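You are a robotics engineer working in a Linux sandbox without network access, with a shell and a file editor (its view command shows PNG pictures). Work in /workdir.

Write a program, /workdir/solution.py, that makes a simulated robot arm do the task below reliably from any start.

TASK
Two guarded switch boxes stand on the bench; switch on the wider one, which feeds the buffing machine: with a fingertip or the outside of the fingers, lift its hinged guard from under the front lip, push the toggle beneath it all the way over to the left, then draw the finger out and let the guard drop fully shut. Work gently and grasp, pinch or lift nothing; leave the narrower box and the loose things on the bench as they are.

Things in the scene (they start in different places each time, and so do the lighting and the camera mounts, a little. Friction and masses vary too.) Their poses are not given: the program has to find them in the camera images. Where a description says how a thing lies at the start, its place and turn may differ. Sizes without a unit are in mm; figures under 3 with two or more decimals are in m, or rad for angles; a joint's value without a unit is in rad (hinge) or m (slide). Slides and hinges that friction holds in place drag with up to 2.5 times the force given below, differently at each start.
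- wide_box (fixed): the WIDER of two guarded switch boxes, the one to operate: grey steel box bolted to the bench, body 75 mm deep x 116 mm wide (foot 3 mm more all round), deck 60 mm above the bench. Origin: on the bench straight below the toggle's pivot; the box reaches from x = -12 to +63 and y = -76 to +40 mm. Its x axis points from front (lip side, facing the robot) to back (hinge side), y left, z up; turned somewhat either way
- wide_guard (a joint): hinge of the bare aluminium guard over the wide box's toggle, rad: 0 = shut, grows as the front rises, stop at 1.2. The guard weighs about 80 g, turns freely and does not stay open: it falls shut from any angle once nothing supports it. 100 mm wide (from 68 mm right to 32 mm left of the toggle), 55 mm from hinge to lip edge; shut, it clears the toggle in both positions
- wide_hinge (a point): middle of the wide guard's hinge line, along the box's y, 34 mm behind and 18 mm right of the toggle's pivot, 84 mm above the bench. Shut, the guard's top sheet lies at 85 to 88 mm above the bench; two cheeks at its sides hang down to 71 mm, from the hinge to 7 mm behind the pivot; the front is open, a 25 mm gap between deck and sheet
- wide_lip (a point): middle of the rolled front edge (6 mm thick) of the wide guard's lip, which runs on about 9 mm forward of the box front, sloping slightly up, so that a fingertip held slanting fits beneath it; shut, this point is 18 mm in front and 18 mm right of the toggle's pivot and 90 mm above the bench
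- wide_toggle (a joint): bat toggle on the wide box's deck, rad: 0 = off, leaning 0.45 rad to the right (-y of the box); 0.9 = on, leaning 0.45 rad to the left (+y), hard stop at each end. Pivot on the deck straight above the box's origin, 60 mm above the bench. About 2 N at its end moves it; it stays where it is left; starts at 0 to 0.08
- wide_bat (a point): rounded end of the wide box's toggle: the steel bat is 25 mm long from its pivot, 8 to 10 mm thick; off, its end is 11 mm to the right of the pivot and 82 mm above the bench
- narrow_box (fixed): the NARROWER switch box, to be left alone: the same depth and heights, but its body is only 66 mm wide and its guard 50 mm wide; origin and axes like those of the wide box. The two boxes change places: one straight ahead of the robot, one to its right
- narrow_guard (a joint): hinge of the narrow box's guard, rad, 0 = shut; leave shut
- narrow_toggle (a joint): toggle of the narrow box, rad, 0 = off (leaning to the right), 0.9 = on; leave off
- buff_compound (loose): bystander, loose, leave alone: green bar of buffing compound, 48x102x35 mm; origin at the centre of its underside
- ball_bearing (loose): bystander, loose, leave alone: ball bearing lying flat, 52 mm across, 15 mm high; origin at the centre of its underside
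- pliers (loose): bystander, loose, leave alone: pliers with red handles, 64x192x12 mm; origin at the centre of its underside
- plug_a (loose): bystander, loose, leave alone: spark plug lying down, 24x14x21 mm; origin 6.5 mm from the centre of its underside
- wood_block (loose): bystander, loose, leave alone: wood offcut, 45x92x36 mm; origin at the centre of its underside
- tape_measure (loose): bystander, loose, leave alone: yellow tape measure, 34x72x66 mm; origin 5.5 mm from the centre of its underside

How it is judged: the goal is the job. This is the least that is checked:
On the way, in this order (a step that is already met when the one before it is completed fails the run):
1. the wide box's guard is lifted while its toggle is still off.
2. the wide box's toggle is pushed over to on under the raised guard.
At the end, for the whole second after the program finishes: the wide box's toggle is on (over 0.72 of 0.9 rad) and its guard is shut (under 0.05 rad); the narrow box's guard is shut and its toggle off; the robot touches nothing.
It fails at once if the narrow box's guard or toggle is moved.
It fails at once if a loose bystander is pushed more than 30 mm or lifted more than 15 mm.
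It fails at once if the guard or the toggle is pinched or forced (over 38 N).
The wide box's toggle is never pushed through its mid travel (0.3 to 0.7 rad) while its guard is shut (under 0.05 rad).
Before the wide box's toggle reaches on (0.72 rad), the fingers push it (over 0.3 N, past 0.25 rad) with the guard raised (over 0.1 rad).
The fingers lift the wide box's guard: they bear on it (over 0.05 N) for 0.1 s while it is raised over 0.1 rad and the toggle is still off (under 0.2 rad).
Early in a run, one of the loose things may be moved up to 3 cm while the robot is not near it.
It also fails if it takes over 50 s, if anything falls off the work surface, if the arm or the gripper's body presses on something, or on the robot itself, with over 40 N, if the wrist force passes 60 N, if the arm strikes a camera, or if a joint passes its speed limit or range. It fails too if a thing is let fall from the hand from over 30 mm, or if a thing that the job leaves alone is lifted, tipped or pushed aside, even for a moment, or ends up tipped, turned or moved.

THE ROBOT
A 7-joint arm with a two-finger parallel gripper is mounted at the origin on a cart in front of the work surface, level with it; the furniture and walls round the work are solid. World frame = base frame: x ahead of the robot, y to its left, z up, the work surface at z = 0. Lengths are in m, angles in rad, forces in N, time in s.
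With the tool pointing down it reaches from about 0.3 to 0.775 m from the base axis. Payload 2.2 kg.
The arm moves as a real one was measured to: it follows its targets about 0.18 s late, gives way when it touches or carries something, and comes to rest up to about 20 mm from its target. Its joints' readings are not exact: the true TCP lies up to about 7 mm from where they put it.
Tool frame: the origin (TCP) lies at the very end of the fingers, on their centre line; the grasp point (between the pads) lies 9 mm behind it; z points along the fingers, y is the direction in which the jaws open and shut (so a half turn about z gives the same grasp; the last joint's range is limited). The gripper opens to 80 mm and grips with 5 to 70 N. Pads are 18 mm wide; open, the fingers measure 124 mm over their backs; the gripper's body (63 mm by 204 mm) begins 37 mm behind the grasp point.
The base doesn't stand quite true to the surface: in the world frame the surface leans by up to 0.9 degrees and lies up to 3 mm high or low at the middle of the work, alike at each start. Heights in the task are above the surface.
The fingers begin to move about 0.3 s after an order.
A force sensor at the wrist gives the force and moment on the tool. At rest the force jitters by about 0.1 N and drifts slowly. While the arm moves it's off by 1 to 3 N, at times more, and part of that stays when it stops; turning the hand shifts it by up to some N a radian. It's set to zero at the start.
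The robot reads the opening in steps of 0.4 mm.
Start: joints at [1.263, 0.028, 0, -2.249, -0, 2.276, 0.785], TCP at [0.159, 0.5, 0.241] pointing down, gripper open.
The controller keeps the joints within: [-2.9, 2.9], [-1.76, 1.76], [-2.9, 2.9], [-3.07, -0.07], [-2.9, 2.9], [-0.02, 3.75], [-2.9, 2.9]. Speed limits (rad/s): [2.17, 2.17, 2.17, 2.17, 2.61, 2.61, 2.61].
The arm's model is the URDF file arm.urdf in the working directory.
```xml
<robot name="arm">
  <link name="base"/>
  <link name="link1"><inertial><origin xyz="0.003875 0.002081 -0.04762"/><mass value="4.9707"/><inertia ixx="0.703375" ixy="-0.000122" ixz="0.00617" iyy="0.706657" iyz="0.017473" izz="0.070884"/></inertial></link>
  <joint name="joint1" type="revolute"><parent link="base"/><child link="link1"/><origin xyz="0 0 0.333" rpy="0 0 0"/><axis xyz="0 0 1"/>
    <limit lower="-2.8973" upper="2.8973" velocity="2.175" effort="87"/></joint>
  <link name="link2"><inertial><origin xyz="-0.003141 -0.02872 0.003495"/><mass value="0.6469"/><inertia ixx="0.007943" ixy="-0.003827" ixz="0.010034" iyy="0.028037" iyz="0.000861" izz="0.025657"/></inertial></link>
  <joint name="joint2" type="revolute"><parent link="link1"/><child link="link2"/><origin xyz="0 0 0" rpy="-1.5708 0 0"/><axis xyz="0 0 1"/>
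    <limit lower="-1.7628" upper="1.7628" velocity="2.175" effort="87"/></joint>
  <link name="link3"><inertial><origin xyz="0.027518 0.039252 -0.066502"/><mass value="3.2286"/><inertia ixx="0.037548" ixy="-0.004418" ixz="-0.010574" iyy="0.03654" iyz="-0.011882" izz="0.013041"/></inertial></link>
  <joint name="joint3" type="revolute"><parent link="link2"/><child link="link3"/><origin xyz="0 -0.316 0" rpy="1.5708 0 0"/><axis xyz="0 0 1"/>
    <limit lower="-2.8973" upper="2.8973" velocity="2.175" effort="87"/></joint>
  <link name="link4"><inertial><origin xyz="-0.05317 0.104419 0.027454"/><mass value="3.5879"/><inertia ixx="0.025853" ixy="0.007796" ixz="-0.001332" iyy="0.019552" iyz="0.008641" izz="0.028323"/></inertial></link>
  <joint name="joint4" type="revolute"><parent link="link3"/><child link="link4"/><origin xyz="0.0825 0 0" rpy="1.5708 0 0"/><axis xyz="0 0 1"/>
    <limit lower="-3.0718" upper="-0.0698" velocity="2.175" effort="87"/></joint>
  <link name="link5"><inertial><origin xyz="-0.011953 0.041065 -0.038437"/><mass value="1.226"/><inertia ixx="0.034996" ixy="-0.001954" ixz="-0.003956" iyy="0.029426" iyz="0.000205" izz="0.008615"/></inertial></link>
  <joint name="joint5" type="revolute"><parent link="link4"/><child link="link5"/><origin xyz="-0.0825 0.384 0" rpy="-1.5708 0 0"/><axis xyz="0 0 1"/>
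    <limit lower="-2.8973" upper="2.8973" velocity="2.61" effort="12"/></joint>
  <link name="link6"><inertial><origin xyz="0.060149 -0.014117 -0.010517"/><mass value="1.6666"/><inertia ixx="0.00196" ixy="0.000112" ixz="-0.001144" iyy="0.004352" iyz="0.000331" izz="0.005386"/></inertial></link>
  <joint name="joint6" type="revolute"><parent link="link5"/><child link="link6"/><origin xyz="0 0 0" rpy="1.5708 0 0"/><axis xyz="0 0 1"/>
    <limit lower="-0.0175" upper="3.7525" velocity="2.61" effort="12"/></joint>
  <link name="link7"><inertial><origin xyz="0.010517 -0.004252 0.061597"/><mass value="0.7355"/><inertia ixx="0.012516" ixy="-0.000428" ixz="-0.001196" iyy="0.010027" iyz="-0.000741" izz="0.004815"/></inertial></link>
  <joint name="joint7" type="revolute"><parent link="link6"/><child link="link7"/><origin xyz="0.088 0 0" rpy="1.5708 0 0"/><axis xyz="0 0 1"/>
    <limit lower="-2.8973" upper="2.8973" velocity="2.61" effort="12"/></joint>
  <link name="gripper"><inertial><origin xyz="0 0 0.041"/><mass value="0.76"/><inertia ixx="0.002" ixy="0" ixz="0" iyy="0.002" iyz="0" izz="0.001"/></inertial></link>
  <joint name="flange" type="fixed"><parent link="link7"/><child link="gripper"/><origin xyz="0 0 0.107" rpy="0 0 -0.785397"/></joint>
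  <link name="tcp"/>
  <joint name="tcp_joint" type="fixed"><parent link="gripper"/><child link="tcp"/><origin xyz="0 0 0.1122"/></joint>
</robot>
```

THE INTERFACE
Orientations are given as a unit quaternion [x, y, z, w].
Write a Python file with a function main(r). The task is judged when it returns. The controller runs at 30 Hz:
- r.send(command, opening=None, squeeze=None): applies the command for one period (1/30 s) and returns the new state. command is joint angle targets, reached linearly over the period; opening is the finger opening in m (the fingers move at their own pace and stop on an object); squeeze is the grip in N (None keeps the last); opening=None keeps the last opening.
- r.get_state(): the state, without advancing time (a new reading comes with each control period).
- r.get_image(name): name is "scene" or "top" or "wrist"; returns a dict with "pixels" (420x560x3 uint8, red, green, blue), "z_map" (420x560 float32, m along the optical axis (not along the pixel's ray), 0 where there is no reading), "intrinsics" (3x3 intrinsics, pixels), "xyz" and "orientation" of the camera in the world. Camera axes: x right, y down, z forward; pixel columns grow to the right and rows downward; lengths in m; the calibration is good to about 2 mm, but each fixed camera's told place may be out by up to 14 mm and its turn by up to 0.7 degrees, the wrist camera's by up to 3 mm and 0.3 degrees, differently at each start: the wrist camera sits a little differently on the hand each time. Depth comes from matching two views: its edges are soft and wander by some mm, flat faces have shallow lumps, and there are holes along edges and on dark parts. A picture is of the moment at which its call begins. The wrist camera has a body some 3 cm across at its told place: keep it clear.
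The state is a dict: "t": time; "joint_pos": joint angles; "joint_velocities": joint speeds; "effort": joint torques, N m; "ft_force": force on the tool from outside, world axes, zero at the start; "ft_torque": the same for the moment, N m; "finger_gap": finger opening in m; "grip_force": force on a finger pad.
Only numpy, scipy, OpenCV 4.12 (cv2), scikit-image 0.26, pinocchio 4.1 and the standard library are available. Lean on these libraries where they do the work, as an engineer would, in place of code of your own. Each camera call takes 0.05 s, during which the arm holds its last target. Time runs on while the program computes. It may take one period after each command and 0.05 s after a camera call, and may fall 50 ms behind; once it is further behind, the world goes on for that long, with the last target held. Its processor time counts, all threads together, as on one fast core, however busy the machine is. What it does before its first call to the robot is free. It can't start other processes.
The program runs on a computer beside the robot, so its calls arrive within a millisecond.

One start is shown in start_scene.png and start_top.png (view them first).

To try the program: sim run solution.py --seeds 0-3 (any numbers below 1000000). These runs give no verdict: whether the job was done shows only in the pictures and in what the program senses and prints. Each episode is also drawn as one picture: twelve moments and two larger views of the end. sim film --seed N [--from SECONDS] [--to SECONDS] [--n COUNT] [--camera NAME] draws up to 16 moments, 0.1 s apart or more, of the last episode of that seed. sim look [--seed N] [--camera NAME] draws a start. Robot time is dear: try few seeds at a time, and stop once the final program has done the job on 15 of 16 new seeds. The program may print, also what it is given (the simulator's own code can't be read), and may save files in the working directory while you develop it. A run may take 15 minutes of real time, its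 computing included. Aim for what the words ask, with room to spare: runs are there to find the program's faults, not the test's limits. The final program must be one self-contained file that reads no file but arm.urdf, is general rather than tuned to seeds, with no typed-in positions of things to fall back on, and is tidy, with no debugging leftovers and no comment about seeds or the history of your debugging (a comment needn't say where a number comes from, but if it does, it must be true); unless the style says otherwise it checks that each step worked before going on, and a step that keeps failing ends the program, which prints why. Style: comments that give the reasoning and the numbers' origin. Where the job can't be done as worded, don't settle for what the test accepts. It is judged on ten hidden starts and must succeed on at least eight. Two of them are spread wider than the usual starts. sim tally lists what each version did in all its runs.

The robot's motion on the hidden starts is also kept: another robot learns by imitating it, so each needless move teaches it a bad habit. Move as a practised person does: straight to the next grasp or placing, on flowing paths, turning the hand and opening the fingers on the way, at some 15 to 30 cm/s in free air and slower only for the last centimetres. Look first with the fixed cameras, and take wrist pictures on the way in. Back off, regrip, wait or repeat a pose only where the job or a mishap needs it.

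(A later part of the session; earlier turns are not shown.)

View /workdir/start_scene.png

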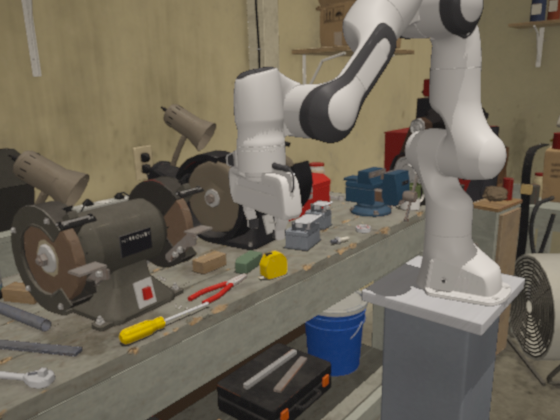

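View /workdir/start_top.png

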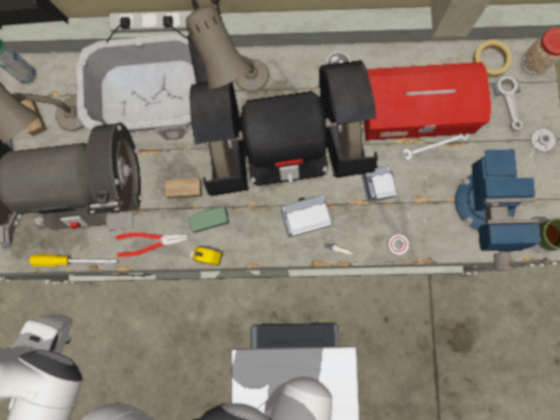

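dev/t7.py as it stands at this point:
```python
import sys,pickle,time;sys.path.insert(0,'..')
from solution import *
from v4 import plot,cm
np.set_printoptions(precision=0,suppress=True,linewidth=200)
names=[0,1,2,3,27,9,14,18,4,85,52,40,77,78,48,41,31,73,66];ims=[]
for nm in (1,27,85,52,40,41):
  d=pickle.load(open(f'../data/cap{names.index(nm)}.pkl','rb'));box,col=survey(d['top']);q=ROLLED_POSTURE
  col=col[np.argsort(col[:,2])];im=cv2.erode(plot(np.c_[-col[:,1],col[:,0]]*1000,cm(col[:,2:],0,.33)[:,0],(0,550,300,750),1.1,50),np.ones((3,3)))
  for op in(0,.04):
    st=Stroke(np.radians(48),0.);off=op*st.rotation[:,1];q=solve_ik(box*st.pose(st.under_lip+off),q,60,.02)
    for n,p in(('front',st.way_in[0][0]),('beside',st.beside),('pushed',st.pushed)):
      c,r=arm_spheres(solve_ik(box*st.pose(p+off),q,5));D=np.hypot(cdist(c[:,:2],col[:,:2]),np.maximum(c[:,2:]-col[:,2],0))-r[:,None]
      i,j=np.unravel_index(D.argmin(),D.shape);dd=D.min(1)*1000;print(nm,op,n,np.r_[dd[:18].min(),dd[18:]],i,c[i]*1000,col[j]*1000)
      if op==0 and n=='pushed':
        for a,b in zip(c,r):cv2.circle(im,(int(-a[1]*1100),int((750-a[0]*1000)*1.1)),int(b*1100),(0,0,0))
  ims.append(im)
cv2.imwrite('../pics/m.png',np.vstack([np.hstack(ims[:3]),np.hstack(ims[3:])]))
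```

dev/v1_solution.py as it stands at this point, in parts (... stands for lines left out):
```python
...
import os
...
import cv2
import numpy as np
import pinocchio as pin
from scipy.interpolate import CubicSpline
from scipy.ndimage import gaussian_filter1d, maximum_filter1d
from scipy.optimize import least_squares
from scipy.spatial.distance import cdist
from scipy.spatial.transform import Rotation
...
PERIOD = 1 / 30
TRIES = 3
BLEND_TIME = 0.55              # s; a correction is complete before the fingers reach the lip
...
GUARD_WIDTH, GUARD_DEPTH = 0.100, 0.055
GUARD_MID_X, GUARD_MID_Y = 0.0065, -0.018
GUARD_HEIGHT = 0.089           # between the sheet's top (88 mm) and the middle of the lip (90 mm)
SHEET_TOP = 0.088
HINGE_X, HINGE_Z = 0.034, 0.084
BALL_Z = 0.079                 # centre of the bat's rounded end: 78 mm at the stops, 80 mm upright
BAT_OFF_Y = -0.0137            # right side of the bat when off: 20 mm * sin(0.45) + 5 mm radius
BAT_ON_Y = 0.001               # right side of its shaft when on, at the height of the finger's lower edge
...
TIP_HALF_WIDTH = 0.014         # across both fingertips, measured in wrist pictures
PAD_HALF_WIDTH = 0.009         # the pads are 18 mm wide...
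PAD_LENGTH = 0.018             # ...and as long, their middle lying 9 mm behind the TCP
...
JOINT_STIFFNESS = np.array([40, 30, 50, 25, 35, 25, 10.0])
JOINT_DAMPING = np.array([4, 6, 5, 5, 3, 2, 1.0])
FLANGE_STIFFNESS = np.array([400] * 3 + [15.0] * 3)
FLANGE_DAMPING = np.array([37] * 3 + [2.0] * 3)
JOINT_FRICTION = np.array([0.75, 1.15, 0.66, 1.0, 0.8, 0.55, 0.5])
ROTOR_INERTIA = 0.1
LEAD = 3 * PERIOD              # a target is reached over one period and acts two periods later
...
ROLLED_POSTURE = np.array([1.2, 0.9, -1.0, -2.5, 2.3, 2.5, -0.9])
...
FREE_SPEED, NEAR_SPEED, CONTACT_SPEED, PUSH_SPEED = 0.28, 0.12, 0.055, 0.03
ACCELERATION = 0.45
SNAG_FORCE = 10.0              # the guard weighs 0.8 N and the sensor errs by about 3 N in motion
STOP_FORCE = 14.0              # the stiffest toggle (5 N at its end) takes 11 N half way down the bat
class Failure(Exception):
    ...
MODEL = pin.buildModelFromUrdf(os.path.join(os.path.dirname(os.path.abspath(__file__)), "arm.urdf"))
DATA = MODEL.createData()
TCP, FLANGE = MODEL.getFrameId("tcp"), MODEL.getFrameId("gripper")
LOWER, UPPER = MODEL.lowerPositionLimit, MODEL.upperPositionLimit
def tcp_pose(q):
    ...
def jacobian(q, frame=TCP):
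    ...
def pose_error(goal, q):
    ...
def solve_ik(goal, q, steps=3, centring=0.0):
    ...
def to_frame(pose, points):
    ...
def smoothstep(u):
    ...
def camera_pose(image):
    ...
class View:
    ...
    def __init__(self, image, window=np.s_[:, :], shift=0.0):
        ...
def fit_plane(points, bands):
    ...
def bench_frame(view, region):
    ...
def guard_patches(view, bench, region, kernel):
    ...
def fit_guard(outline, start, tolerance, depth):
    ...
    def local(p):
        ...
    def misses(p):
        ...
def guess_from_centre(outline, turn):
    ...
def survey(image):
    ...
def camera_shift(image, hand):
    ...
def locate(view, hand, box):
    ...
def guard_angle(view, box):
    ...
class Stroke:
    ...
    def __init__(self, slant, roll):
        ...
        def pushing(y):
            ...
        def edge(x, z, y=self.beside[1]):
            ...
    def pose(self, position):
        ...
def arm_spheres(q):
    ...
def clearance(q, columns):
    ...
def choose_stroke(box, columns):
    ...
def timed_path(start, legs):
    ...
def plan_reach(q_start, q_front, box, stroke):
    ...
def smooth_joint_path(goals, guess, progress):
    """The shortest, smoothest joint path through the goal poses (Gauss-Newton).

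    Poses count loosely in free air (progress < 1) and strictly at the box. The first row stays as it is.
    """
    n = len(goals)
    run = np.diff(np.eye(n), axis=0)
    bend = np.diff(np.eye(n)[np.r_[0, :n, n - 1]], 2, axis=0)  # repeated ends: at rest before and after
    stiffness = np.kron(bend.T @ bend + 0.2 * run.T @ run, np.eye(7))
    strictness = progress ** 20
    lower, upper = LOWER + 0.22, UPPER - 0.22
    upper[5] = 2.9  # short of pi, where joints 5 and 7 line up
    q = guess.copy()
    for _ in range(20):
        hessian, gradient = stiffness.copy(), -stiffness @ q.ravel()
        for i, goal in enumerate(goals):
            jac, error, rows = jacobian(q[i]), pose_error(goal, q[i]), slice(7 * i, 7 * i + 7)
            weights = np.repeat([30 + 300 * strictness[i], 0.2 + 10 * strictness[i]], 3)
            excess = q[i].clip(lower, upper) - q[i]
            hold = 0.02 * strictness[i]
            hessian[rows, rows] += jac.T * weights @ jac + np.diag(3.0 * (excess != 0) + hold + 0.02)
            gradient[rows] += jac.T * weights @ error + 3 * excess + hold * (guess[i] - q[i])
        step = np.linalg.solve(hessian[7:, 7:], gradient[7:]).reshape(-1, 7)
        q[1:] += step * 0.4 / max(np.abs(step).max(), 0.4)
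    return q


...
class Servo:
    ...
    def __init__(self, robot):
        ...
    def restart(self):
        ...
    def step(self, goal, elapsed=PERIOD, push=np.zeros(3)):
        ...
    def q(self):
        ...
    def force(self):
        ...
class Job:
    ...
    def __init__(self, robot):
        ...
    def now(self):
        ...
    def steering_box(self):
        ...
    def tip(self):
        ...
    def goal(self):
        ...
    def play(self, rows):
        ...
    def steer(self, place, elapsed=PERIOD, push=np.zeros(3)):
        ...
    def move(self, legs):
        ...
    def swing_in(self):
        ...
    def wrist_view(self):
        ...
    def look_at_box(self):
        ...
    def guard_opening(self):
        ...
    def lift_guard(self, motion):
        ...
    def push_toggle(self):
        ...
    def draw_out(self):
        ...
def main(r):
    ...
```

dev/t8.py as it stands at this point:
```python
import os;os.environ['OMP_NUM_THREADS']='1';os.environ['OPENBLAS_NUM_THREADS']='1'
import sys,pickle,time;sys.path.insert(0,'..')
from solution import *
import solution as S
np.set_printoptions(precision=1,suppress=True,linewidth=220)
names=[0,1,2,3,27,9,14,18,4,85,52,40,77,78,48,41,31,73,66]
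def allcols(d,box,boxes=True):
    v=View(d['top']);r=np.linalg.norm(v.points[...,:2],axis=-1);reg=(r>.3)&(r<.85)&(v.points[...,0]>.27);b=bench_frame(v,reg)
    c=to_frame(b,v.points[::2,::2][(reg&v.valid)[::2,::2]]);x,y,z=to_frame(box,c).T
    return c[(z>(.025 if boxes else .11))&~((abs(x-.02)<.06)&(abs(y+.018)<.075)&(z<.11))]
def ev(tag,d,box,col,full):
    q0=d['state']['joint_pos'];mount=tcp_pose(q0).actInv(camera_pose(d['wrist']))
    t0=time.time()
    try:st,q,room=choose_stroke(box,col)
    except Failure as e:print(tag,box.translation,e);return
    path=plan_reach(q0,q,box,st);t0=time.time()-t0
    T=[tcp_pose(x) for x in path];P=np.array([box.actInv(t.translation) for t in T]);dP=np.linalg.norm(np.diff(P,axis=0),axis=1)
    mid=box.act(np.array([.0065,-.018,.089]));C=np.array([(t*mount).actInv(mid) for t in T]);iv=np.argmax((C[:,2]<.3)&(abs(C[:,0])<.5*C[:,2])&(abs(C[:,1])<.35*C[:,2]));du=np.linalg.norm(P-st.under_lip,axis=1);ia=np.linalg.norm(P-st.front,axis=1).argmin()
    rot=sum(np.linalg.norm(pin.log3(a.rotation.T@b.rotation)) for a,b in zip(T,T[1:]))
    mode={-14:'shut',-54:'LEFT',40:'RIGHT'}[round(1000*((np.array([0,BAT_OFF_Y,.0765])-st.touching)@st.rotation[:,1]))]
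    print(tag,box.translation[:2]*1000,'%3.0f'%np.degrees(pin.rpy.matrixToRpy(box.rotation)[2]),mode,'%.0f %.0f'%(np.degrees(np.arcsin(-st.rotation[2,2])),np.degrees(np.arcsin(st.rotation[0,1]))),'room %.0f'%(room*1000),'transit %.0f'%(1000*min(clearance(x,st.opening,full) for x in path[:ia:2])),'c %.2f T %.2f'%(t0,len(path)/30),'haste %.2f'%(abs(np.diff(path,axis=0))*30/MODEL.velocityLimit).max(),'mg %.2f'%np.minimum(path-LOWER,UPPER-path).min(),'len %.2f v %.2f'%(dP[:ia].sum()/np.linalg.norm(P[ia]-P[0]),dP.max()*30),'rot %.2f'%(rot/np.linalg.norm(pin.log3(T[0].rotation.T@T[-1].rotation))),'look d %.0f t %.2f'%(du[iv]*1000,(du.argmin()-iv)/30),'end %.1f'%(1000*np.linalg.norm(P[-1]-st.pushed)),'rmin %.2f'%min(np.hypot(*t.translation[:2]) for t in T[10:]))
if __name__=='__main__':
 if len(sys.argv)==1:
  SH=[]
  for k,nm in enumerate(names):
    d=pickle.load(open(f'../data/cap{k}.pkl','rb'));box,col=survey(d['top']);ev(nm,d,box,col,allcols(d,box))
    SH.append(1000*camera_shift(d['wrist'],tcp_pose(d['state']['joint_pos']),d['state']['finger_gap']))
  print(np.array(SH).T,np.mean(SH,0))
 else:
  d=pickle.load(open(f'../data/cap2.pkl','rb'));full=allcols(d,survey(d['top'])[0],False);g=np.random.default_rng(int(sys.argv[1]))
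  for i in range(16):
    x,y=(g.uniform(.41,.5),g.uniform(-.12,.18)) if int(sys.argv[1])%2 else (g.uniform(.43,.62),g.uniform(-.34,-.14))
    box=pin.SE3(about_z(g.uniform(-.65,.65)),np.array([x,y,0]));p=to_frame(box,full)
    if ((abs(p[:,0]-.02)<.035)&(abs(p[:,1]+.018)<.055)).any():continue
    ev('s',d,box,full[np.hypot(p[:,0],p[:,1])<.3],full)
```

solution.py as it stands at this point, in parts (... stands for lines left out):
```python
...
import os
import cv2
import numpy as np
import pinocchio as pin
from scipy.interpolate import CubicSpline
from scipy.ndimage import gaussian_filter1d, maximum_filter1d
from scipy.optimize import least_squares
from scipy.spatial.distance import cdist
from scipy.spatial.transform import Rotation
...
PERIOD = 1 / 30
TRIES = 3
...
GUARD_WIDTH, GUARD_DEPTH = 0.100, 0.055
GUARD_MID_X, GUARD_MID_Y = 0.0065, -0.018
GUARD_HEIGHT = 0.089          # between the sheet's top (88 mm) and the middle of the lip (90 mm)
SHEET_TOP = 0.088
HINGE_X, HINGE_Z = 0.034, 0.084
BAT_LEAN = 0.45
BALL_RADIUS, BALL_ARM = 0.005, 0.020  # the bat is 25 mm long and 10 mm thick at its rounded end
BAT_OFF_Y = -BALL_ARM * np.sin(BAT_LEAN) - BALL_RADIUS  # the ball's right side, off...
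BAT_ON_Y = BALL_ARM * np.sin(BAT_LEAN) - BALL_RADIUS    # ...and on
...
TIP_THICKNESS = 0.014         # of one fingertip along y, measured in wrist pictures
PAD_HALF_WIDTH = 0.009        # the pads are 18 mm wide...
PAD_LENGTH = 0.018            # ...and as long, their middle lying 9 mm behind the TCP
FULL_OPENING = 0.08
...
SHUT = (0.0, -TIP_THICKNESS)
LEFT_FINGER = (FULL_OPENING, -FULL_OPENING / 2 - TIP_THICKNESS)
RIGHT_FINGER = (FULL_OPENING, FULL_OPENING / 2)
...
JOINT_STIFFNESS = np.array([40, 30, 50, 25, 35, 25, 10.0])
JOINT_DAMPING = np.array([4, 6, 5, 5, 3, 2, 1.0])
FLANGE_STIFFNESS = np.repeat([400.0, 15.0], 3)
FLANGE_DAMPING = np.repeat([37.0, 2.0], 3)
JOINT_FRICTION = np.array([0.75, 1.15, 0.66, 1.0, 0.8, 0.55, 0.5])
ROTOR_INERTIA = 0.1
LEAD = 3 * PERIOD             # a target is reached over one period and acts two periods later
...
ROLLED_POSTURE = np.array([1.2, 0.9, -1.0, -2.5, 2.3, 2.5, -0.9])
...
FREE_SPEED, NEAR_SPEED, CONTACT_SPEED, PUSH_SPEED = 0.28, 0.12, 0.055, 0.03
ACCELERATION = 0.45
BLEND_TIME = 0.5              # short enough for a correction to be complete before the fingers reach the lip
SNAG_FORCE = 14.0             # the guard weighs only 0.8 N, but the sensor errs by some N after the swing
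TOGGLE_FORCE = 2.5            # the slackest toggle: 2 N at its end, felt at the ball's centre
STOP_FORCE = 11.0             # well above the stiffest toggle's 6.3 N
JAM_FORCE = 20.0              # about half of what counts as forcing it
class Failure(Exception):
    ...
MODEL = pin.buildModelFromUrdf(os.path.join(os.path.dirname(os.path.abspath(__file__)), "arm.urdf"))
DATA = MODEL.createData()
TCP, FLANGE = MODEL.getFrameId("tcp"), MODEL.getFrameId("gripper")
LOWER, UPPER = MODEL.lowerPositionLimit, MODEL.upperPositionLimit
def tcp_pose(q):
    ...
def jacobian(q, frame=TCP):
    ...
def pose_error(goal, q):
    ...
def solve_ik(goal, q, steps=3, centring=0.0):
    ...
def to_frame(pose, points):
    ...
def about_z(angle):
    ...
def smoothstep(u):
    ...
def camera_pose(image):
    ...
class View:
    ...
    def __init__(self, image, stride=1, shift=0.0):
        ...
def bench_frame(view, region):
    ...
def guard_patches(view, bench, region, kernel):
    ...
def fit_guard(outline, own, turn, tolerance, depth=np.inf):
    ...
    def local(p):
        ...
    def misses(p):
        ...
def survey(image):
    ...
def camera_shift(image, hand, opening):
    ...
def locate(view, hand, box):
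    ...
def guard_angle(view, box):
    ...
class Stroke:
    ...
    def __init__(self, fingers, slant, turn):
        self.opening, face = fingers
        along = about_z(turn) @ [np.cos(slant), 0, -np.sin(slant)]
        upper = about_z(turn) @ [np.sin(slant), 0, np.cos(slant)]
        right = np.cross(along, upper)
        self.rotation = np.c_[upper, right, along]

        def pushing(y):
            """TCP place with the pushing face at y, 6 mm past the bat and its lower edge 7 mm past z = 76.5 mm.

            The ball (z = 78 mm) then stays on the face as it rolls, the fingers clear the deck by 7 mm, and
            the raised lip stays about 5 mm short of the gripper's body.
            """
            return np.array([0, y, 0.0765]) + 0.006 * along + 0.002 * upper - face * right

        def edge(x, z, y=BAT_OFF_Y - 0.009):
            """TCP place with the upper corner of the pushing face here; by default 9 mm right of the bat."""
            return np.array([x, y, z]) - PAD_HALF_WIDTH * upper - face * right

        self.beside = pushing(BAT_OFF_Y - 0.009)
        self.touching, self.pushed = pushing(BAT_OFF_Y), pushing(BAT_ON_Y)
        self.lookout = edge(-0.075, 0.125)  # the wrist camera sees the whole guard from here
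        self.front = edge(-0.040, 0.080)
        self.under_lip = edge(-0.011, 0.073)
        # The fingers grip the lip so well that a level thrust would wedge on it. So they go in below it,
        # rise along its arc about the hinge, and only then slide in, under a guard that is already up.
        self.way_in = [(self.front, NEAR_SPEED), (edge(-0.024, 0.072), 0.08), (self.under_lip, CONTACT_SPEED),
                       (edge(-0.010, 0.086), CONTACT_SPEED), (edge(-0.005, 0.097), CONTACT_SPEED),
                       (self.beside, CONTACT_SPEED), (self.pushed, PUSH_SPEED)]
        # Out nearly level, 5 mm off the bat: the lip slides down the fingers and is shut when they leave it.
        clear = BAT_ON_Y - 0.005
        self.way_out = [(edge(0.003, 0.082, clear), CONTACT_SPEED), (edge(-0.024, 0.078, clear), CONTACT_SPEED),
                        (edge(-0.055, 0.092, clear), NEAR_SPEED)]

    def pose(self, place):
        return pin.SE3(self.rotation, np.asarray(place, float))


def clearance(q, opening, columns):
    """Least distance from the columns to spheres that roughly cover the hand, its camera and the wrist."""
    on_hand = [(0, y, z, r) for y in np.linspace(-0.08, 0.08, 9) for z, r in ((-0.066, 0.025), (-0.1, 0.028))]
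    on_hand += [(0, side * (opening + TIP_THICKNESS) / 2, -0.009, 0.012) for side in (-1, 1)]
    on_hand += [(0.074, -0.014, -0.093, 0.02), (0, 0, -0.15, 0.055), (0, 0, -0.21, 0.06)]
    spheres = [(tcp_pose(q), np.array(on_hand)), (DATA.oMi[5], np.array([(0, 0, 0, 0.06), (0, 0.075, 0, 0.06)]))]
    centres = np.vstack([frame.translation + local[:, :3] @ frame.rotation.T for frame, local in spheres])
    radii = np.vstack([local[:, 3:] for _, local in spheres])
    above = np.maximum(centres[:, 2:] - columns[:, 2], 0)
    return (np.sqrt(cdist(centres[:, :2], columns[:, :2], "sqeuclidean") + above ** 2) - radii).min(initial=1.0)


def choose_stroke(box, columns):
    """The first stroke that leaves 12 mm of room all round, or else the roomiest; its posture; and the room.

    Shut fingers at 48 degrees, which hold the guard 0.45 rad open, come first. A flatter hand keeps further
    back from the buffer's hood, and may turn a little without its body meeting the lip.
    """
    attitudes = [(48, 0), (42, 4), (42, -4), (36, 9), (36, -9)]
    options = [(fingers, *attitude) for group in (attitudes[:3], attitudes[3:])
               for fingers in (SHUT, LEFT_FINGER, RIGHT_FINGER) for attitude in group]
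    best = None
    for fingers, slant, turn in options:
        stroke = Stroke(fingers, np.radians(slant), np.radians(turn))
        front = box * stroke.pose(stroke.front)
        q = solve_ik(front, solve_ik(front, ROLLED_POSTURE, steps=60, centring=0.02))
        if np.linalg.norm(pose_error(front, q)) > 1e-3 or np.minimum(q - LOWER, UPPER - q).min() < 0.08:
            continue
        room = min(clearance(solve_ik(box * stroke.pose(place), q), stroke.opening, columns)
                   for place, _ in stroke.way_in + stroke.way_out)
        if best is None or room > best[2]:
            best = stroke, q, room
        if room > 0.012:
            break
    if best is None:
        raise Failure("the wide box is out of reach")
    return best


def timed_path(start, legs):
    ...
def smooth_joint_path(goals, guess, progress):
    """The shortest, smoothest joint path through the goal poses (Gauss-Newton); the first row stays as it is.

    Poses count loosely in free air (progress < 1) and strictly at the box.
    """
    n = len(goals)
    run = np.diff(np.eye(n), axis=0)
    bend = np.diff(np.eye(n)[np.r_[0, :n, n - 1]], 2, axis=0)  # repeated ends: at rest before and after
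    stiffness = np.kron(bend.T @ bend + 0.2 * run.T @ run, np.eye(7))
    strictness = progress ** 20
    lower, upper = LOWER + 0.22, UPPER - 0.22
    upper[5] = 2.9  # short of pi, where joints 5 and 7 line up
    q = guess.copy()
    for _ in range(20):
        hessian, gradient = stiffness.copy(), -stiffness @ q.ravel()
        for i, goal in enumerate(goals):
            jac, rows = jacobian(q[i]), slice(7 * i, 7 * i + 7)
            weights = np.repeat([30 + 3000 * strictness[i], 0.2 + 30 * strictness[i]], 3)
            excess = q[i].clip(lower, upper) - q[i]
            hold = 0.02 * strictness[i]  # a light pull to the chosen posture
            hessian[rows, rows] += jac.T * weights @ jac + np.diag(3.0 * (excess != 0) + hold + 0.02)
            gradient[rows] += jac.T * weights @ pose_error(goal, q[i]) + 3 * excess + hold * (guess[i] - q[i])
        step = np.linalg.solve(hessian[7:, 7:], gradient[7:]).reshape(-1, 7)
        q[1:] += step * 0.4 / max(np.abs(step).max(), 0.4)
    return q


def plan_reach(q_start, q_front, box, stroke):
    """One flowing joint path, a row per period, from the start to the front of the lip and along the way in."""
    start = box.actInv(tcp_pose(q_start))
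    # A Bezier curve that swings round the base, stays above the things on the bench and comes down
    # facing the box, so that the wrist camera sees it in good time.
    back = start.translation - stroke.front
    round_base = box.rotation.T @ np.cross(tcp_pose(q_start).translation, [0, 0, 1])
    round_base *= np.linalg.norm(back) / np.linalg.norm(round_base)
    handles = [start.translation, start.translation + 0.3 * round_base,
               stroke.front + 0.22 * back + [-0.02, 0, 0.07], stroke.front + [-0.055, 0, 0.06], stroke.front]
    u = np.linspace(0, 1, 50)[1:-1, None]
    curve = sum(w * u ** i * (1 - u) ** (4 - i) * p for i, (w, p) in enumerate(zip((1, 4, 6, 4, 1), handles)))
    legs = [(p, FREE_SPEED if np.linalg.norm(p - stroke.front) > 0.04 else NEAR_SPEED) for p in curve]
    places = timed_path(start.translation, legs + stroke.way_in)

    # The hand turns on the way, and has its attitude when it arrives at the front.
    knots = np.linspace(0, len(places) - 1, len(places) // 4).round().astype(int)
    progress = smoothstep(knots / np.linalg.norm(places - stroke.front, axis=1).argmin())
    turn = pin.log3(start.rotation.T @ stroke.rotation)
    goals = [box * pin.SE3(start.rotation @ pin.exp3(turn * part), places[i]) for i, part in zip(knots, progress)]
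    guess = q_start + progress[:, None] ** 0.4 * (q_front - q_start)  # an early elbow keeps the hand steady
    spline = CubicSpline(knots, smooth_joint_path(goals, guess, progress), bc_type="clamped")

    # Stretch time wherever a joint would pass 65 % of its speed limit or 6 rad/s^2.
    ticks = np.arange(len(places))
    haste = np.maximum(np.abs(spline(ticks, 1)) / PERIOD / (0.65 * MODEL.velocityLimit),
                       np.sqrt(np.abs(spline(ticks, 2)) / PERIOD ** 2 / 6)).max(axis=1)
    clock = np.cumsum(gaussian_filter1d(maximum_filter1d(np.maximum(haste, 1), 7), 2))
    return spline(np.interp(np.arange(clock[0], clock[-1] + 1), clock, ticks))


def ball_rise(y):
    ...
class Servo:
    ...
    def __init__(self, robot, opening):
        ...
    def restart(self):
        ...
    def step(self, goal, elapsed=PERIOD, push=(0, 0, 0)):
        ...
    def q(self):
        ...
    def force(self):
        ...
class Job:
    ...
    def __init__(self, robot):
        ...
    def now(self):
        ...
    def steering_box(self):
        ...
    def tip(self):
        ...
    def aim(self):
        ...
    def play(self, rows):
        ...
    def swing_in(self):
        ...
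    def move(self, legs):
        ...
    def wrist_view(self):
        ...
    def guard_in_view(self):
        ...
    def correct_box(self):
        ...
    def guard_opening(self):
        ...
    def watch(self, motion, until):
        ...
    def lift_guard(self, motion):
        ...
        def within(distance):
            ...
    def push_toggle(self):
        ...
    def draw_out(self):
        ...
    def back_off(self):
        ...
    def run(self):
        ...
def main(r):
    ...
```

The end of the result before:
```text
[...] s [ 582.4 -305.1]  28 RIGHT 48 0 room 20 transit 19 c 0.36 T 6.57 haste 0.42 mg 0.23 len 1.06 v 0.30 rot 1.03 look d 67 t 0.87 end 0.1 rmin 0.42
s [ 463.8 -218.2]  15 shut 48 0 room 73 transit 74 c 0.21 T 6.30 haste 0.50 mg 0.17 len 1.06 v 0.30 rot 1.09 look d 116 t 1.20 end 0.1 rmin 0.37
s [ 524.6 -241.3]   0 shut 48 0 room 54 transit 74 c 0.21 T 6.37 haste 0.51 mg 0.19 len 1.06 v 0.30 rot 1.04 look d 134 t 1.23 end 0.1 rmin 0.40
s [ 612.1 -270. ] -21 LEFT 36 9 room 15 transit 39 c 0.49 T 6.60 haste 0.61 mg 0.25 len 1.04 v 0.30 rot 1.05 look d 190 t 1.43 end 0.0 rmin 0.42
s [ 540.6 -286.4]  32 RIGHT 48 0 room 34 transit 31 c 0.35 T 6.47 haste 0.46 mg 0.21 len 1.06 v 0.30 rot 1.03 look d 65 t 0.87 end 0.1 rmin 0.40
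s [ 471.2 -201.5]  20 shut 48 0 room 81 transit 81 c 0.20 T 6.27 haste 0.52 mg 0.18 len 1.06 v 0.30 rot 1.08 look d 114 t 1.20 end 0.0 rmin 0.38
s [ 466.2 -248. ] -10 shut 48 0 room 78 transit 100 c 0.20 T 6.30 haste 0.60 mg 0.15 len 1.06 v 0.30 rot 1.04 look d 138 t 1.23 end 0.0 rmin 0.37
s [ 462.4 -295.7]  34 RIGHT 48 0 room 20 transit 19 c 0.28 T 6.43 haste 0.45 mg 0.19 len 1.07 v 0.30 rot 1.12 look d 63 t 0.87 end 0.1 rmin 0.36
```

```bash
cd /workdir/dev; cat > t9.py <<'E'
from t8 import *
import inspect
src=inspect.getsource(clearance).replace("    return (np.sqrt","    D=(np.sqrt").replace(".min(initial=1.0)","\n    i,j=np.unravel_index(D.argmin(),D.shape);return D.min(),i,centres[i],columns[j]").replace("def clearance","def cl")
exec(src)
for nm in (9,52,27,40):
    d=pickle.load(open(f'../data/cap{names.index(nm)}.pkl','rb'));box,col=survey(d['top'])
    if nm==9:
        st,q,room=choose_stroke(box,col);path=plan_reach(d['state']['joint_pos'],q,box,st)
        for x in path[84:135:5]:
            D,i,c,p=cl(x,st.opening,col);print(nm,box.actInv(tcp_pose(x).translation)*1000,round(D*1000),i,box.actInv(c)*1000,box.actInv(p)*1000)
        continue
    for sl,tu in((48,0),(42,4),(36,9)):
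        st=Stroke(LEFT_FINGER,np.radians(sl),np.radians(tu));q=solve_ik(box*st.pose(st.front),ROLLED_POSTURE,60,.02)
        D,i,c,p=min((cl(solve_ik(box*st.pose(pl),q),st.opening,col) for pl,_ in st.way_in+st.way_out),key=lambda r:r[0]);print(nm,sl,round(D*1000),i,box.actInv(c)*1000,box.actInv(p)*1000)
E
python3 t9.py
```

```text
9 [-53.1 155.8 162.3] 66 18 [-59.1 162.  169.8] [-45.4 161.9  93.4]
9 [-60.2 109.7 151.4] 69 18 [-66.3 116.1 158.6] [-51.8 159.1  91.1]
9 [-66.1  65.5 139.1] 90 18 [-72.2  72.1 146.1] [-59.5 150.9  83.1]
9 [-69.5  25.2 125.3] 93 0 [-115.7  103.6  175. ] [-59.5 150.9  83.1]
9 [-68.7  -3.7 111.9] 90 20 [-72.9  11.8 230.5] [ 34.2   3.4 207.1]
9 [-64.5 -21.9  99.7] 86 20 [-70.5  -7.2 218.3] [ 34.2   3.4 207.1]
9 [-56.4 -32.8  86.1] 76 17 [-122.6 -112.9  160.8] [-143.4 -214.3  153. ]
9 [-45.1 -36.5  74.1] 66 20 [-52.3 -22.5 192.7] [ 31.7  -4.3 186.4]
9 [-33.7 -36.7  67.8] 55 20 [-40.9 -22.7 186.4] [ 31.7  -4.3 186.4]
9 [-24.1 -36.7  66.5] 46 20 [-31.3 -22.7 185.1] [ 31.7  -4.3 186.4]
9 [-18.  -36.7  70.3] 40 20 [-25.2 -22.7 189. ] [ 31.7  -4.3 186.4]
52 48 -1 18 [-0.5 -3.3 80.1] [  9.5   1.5 182.5]
52 42 -1 18 [-0.4 -3.3 80. ] [  9.5   1.5 182.5]
52 36 -1 18 [-0.1 -3.4 79.9] [  9.5   1.5 182.5]
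27 48 -6 0 [-38.7  29.7 122.4] [-21.   37.  177.4]
27 42 1 0 [-45.   26.6 118.1] [-21.   37.  177.4]
27 36 8 0 [-50.8  22.  113.4] [-21.   37.  177.4]
40 48 -11 0 [-38.7  29.7 122.4] [-33.1  42.2 185.7]
40 42 -5 0 [-45.   26.6 118.1] [-33.1  42.2 185.7]
40 36 2 0 [-50.8  22.  113.4] [-33.1  42.2 185.7]
```

```bash
cd /workdir/dev; python3 - <<'E'
s=open('../solution.py').read()
def rep(a,b):
    global s
    assert s.count(a)==1,a
    s=s.replace(a,b)
rep('''def clearance(q, opening, columns):''','''def clearance(q, stroke, columns):''')
rep('''    on_hand += [(0, side * (opening + TIP_THICKNESS) / 2, -0.009, 0.012) for side in (-1, 1)]
''','')
rep('''(0, 0, -0.21, 0.06)]
''','''(0, 0, -0.21, 0.06)]
    if stroke.opening:  # the idle fingertip
        on_hand.append((0, -np.sign(stroke.face) * (stroke.opening + TIP_THICKNESS) / 2, -0.009, 0.012))
''')
rep("q), stroke.opening, columns)","q), stroke, columns)")
rep("self.opening, face = fingers","self.opening, self.face = fingers")
s=s.replace("- face * right","- self.face * right")
rep('''"""The shortest, smoothest joint path through the goal poses (Gauss-Newton); the first row stays as it is.

    Poses count loosely in free air (progress < 1) and strictly at the box.''','''"""The shortest, smoothest joint path through the goal poses near `guess` (Gauss-Newton), and its cost.

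    Poses count loosely in free air (progress < 1) and strictly at the box. The first row stays as it is.''')
rep('''    for _ in range(20):
        hessian, gradient = stiffness.copy(), -stiffness @ q.ravel()
        for i, goal in enumerate(goals):
            jac, rows = jacobian(q[i]), slice(7 * i, 7 * i + 7)
''','''    for _ in range(25):
        hessian, gradient = stiffness.copy(), -stiffness @ q.ravel()
        cost = -gradient @ q.ravel()
        for i, goal in enumerate(goals):
            jac, error, rows = jacobian(q[i]), pose_error(goal, q[i]), slice(7 * i, 7 * i + 7)
''')
rep('''@ pose_error(goal, q[i]) + 3 * excess + hold * (guess[i] - q[i])
''','''@ error + 3 * excess + hold * (guess[i] - q[i])
            cost += weights @ error ** 2 + 3 * excess @ excess
''')
rep('''0.4)
    return q
''','''0.4)
    return q, cost
''')
rep('''    guess = q_start + progress[:, None] ** 0.4 * (q_front - q_start)  # an early elbow keeps the hand steady
    spline = CubicSpline(knots, smooth_joint_path(goals, guess, progress), bc_type="clamped")
''','''    # The elbow can lean over late, or at once by a twist of the shoulder; which is smoother depends on the box.
    late = q_start + progress[:, None] * (q_front - q_start)
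    early = q_start + np.outer(progress ** 0.4, q_front - q_start)
    early[:, [0, 2]] += np.outer(np.sin(np.pi * progress ** 0.4), [1.2, -1.2])
    path, _ = min((smooth_joint_path(goals, guess, progress) for guess in (late, early)), key=lambda found: found[1])
    spline = CubicSpline(knots, path, bc_type="clamped")
''')
rep("stroke.front + 0.22 * back + [-0.02, 0, 0.07], stroke.front + [-0.055, 0, 0.06]","stroke.front + 0.15 * back + [-0.03, 0, 0.08], stroke.front + [-0.06, 0, 0.075]")
open('../solution.py','w').write(s)
E
sed -i 's/clearance(x,st.opening,full)/clearance(x,st,full)/' t8.py
cat > t9.py <<'E'
from t8 import *
import inspect
src=inspect.getsource(clearance).replace("    return (np.sqrt","    D=(np.sqrt").replace(".min(initial=1.0)","\n    i,j=np.unravel_index(D.argmin(),D.shape);return D.min(),i,centres[i],columns[j]").replace("def clearance","def cl")
exec(src)
d=pickle.load(open(f'../data/cap{names.index(9)}.pkl','rb'));box,col=survey(d['top']);st,q,room=choose_stroke(box,col);path=plan_reach(d['state']['joint_pos'],q,box,st);full=allcols(d,box)
D,i,c,p=min((cl(x,st,full) for x in path[:110]),key=lambda r:r[0]);print(D,i,c*1000,p*1000,(np.linalg.norm(full-p,axis=1)<.03).sum())
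E
python3 t9.py; python3 t8.py > o0 & python3 t8.py 1 >o1 & python3 t8.py 2 >o2 & python3 t8.py 4 >o3; wait; cat o0 o1 o2 o3
```

```text
-0.0036767660316566267 18 [270.9 490.1 332.8] [272.5 486.6 316.9] 2
0 [474.3  67.9]   1 shut 48 0 room 53 transit 75 c 0.47 T 5.77 haste 0.65 mg 0.19 len 1.08 v 0.29 rot 1.10 look d 148 t 1.30 end 0.1 rmin 0.39
1 [ 522.7 -247.4]   3 shut 48 0 room 42 transit 42 c 0.59 T 6.43 haste 0.47 mg 0.19 len 1.06 v 0.30 rot 1.03 look d 137 t 1.27 end 0.0 rmin 0.40
2 [476.  -10.6]  -2 shut 48 0 room 88 transit 122 c 0.50 T 5.97 haste 0.65 mg 0.17 len 1.08 v 0.30 rot 1.11 look d 147 t 1.30 end 0.1 rmin 0.38
3 [ 468.2 -199.8]  10 shut 48 0 room 79 transit 116 c 0.57 T 6.23 haste 0.52 mg 0.16 len 1.07 v 0.30 rot 1.09 look d 134 t 1.27 end 0.1 rmin 0.38
27 [ 598.1 -240.4]  -3 LEFT 36 9 room 8 transit 39 c 1.10 T 6.57 haste 0.50 mg 0.25 len 1.05 v 0.30 rot 1.03 look d 180 t 1.40 end 0.1 rmin 0.43
9 [ 555.  -204.2]  23 shut 48 0 room 15 transit -3 c 0.65 T 6.37 haste 0.44 mg 0.22 len 1.06 v 0.30 rot 1.03 look d 130 t 1.23 end 0.1 rmin 0.41
14 [ 573.3 -244.4]   6 shut 48 0 room 16 transit 47 c 0.66 T 6.50 haste 0.46 mg 0.22 len 1.06 v 0.30 rot 1.03 look d 137 t 1.27 end 0.0 rmin 0.42
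18 [ 501.  -156.2]  -7 shut 48 0 room 24 transit 39 c 0.62 T 6.47 haste 0.65 mg 0.18 len 1.07 v 0.30 rot 1.09 look d 152 t 1.30 end 0.1 rmin 0.38
4 [441.7 148.9]  -3 shut 48 0 room 27 transit 41 c 0.48 T 5.47 haste 0.65 mg 0.19 len 1.08 v 0.30 rot 1.09 look d 156 t 1.30 end 0.1 rmin 0.38
85 [ 586.9 -247.5]  -1 shut 36 9 room 13 transit 70 c 1.01 T 6.47 haste 0.54 mg 0.24 len 1.05 v 0.30 rot 1.04 look d 141 t 1.27 end 0.0 rmin 0.42
52 [ 564.6 -206.1] -14 LEFT 42 4 room 18 transit 77 c 0.82 T 6.37 haste 0.59 mg 0.21 len 1.05 v 0.30 rot 1.05 look d 186 t 1.43 end 0.1 rmin 0.41
40 [ 561.1 -266.6] -32 LEFT 36 9 room 2 transit 60 c 1.12 T 6.87 haste 0.65 mg 0.20 len 1.06 v 0.30 rot 1.07 look d 214 t 1.50 end 0.1 rmin 0.40
77 [ 547.1 -171.7]  14 shut 42 4 room 18 transit 76 c 0.59 T 6.23 haste 0.53 mg 0.21 len 1.06 v 0.30 rot 1.04 look d 131 t 1.23 end 0.0 rmin 0.41
78 [469.5 -89.9] -30 shut 48 0 room 89 transit 126 c 0.40 T 6.13 haste 0.65 mg 0.16 len 1.07 v 0.29 rot 1.06 look d 162 t 1.33 end 0.0 rmin 0.37
48 [462.   49.1]  25 shut 48 0 room 73 transit 117 c 0.41 T 5.43 haste 0.65 mg 0.20 len 1.08 v 0.30 rot 1.10 look d 127 t 1.23 end 0.1 rmin 0.38
41 [ 451.6 -289.9]  -8 shut 48 0 room 30 transit 51 c 0.59 T 6.47 haste 0.56 mg 0.14 len 1.07 v 0.32 rot 1.10 look d 141 t 1.27 end 0.0 rmin 0.36
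31 [ 483.  -179.1] -17 shut 48 0 room 23 transit 46 c 0.44 T 6.47 haste 0.65 mg 0.16 len 1.07 v 0.30 rot 1.08 look d 158 t 1.30 end 0.0 rmin 0.38
73 [ 487.3 -275.6]  -9 shut 48 0 room 40 transit 64 c 0.46 T 6.43 haste 0.52 mg 0.16 len 1.06 v 0.30 rot 1.05 look d 144 t 1.27 end 0.1 rmin 0.38
66 [471.8 126.6]  -3 shut 48 0 room 24 transit 45 c 0.35 T 5.57 haste 0.65 mg 0.21 len 1.08 v 0.30 rot 1.08 look d 158 t 1.30 end 0.1 rmin 0.40
[[ 2.8  2.3  3.5  0.9  1.2  1.3  2.   2.9  0.5  3.1  3.1  2.   2.   3.2 -0.9 -0.9 -0.4  0.1  1.1]
 [-1.1  2.1 -0.2 -0.1 -1.5 -1.  -0.7 -0.3  0.  -0.1  0.3  1.9  1.4 -2.   1.9  0.4 -2.   0.6  2.6]
 [ 0.8  0.5 -0.3  1.2 -1.   0.9  1.   2.  -2.2 -1.5 -1.9 -2.6  0.6 -0.3 -1.5  2.4  0.2  0.2 -0.9]] [ 1.6  0.1 -0.1]
s [456.1 165.1] -27 shut 48 0 room 61 transit 123 c 0.48 T 5.30 haste 0.65 mg 0.21 len 1.07 v 0.29 rot 1.05 look d 170 t 1.33 end 0.0 rmin 0.41
s [495.4 -26.5]  -6 shut 48 0 room 74 transit 124 c 0.56 T 6.07 haste 0.65 mg 0.19 len 1.07 v 0.30 rot 1.09 look d 154 t 1.30 end 0.1 rmin 0.39
s [484.5   2.8]   4 shut 48 0 room 82 transit 123 c 0.56 T 5.97 haste 0.65 mg 0.18 len 1.08 v 0.30 rot 1.11 look d 145 t 1.27 end 0.1 rmin 0.39
s [412.5 106.1]   3 shut 48 0 room 104 transit 141 c 0.50 T 5.60 haste 0.65 mg 0.14 len 1.09 v 0.31 rot 1.15 look d 137 t 1.27 end 0.1 rmin 0.34
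s [439.7 116.5] -15 shut 48 0 room 75 transit 134 c 0.49 T 5.53 haste 0.65 mg 0.19 len 1.08 v 0.30 rot 1.08 look d 153 t 1.30 end 0.0 rmin 0.37
s [450.8 -79.8]  -7 shut 48 0 room 108 transit 129 c 0.53 T 6.23 haste 0.65 mg 0.15 len 1.08 v 0.31 rot 1.15 look d 149 t 1.33 end 0.0 rmin 0.36
s [428.3 -41.3]  19 shut 48 0 room 122 transit 142 c 0.45 T 5.67 haste 0.65 mg 0.14 len 1.09 v 0.31 rot 1.08 look d 132 t 1.27 end 0.1 rmin 0.35
s [435.2  25.6]  36 shut 48 0 room 77 transit 119 c 0.42 T 5.53 haste 0.63 mg 0.17 len 1.09 v 0.31 rot 1.09 look d 127 t 1.30 end 0.1 rmin 0.37
s [434.9 -71.8]  35 shut 48 0 room 83 transit 119 c 0.44 T 5.87 haste 0.57 mg 0.17 len 1.09 v 0.31 rot 1.13 look d 125 t 1.30 end 0.1 rmin 0.37
s [456.4 -85.2]   9 shut 48 0 room 95 transit 140 c 0.54 T 5.80 haste 0.64 mg 0.16 len 1.08 v 0.31 rot 1.06 look d 135 t 1.27 end 0.1 rmin 0.36
s [479.9  63.9]  31 shut 48 0 room 59 transit 92 c 0.52 T 5.43 haste 0.65 mg 0.22 len 1.08 v 0.30 rot 1.09 look d 128 t 1.23 end 0.1 rmin 0.40
s [413.6  38.6]  -3 shut 48 0 room 126 transit 140 c 0.44 T 5.83 haste 0.65 mg 0.13 len 1.09 v 0.30 rot 1.17 look d 138 t 1.27 end 0.0 rmin 0.33
s [415.6  72.4]  26 shut 48 0 room 111 transit 144 c 0.47 T 5.37 haste 0.65 mg 0.17 len 1.09 v 0.28 rot 1.13 look d 124 t 1.23 end 0.1 rmin 0.35
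s [463.4 -42. ]  25 shut 48 0 room 73 transit 121 c 0.52 T 5.73 haste 0.58 mg 0.17 len 1.08 v 0.30 rot 1.07 look d 133 t 1.27 end 0.1 rmin 0.38
s [455.9  33.3]  19 shut 48 0 room 93 transit 134 c 0.44 T 5.50 haste 0.65 mg 0.19 len 1.08 v 0.29 rot 1.11 look d 129 t 1.23 end 0.0 rmin 0.37
s [ 479.7 -280.3]  23 RIGHT 48 0 room 49 transit 48 c 0.86 T 6.37 haste 0.47 mg 0.19 len 1.07 v 0.30 rot 1.10 look d 79 t 0.97 end 0.0 rmin 0.37
s [ 447.5 -220. ]  17 shut 48 0 room 72 transit 72 c 0.65 T 6.30 haste 0.49 mg 0.17 len 1.07 v 0.30 rot 1.14 look d 126 t 1.23 end 0.1 rmin 0.36
s [ 465.7 -329. ] -17 shut 42 -4 room 15 transit 58 c 0.69 T 6.53 haste 0.59 mg 0.15 len 1.07 v 0.30 rot 1.04 look d 158 t 1.33 end 0.1 rmin 0.37
s [ 554.9 -227.5] -26 LEFT 48 0 room 19 transit 78 c 0.69 T 6.77 haste 0.65 mg 0.21 len 1.06 v 0.30 rot 1.06 look d 142 t 1.23 end 0.1 rmin 0.39
s [ 512.2 -206.1]  -6 shut 48 0 room 49 transit 111 c 0.63 T 6.23 haste 0.56 mg 0.18 len 1.06 v 0.31 rot 1.05 look d 143 t 1.27 end 0.1 rmin 0.39
s [ 504.4 -302.5] -11 shut 48 0 room 23 transit 38 c 0.66 T 6.53 haste 0.53 mg 0.17 len 1.06 v 0.30 rot 1.05 look d 145 t 1.27 end 0.0 rmin 0.39
s [ 490.4 -155.2]  -2 shut 48 0 room 68 transit 124 c 0.62 T 6.03 haste 0.60 mg 0.17 len 1.07 v 0.30 rot 1.05 look d 139 t 1.27 end 0.1 rmin 0.38
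s [ 561.8 -318.6] -29 shut 48 0 room 24 transit 59 c 0.67 T 6.90 haste 0.65 mg 0.25 len 1.06 v 0.30 rot 1.05 look d 150 t 1.27 end 0.1 rmin 0.41
s [ 468.4 -163.1]  13 shut 48 0 room 86 transit 130 c 0.62 T 6.13 haste 0.55 mg 0.16 len 1.07 v 0.30 rot 1.08 look d 131 t 1.23 end 0.0 rmin 0.38
s [ 528.1 -221.3]  27 shut 48 0 room 41 transit 53 c 0.66 T 6.43 haste 0.43 mg 0.21 len 1.07 v 0.30 rot 1.03 look d 129 t 1.27 end 0.0 rmin 0.40
s [ 513.3 -161.6]   8 shut 48 0 room 44 transit 97 c 0.48 T 6.13 haste 0.54 mg 0.19 len 1.07 v 0.30 rot 1.05 look d 140 t 1.27 end 0.0 rmin 0.39
s [ 494.4 -235.4] -21 shut 48 0 room 67 transit 120 c 0.46 T 6.70 haste 0.65 mg 0.18 len 1.07 v 0.31 rot 1.07 look d 160 t 1.30 end 0.0 rmin 0.38
s [ 445.4 -218.5]  -9 shut 48 0 room 108 transit 131 c 0.66 T 6.20 haste 0.63 mg 0.13 len 1.07 v 0.32 rot 1.05 look d 145 t 1.27 end 0.0 rmin 0.36
s [ 582.4 -305.1]  28 RIGHT 48 0 room 20 transit 19 c 0.81 T 6.60 haste 0.43 mg 0.23 len 1.06 v 0.30 rot 1.03 look d 77 t 0.93 end 0.0 rmin 0.42
s [ 463.8 -218.2]  15 shut 48 0 room 73 transit 73 c 0.45 T 6.30 haste 0.49 mg 0.17 len 1.07 v 0.30 rot 1.10 look d 128 t 1.23 end 0.1 rmin 0.37
s [ 524.6 -241.3]   0 shut 48 0 room 54 transit 73 c 0.52 T 6.40 haste 0.51 mg 0.19 len 1.06 v 0.30 rot 1.04 look d 139 t 1.27 end 0.0 rmin 0.40
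s [ 612.1 -270. ] -21 LEFT 36 9 room 15 transit 40 c 0.74 T 6.60 haste 0.60 mg 0.25 len 1.05 v 0.30 rot 1.05 look d 193 t 1.43 end 0.1 rmin 0.42
s [ 540.6 -286.4]  32 RIGHT 48 0 room 34 transit 30 c 0.62 T 6.50 haste 0.45 mg 0.21 len 1.07 v 0.30 rot 1.03 look d 76 t 0.93 end 0.0 rmin 0.40
s [ 471.2 -201.5]  20 shut 48 0 room 81 transit 80 c 0.43 T 6.27 haste 0.51 mg 0.18 len 1.07 v 0.30 rot 1.09 look d 126 t 1.23 end 0.1 rmin 0.38
s [ 466.2 -248. ] -10 shut 48 0 room 78 transit 98 c 0.43 T 6.30 haste 0.61 mg 0.15 len 1.07 v 0.30 rot 1.05 look d 149 t 1.30 end 0.1 rmin 0.37
s [ 462.4 -295.7]  34 RIGHT 48 0 room 20 transit 18 c 0.69 T 6.47 haste 0.47 mg 0.19 len 1.08 v 0.30 rot 1.12 look d 75 t 0.97 end 0.1 rmin 0.36
```

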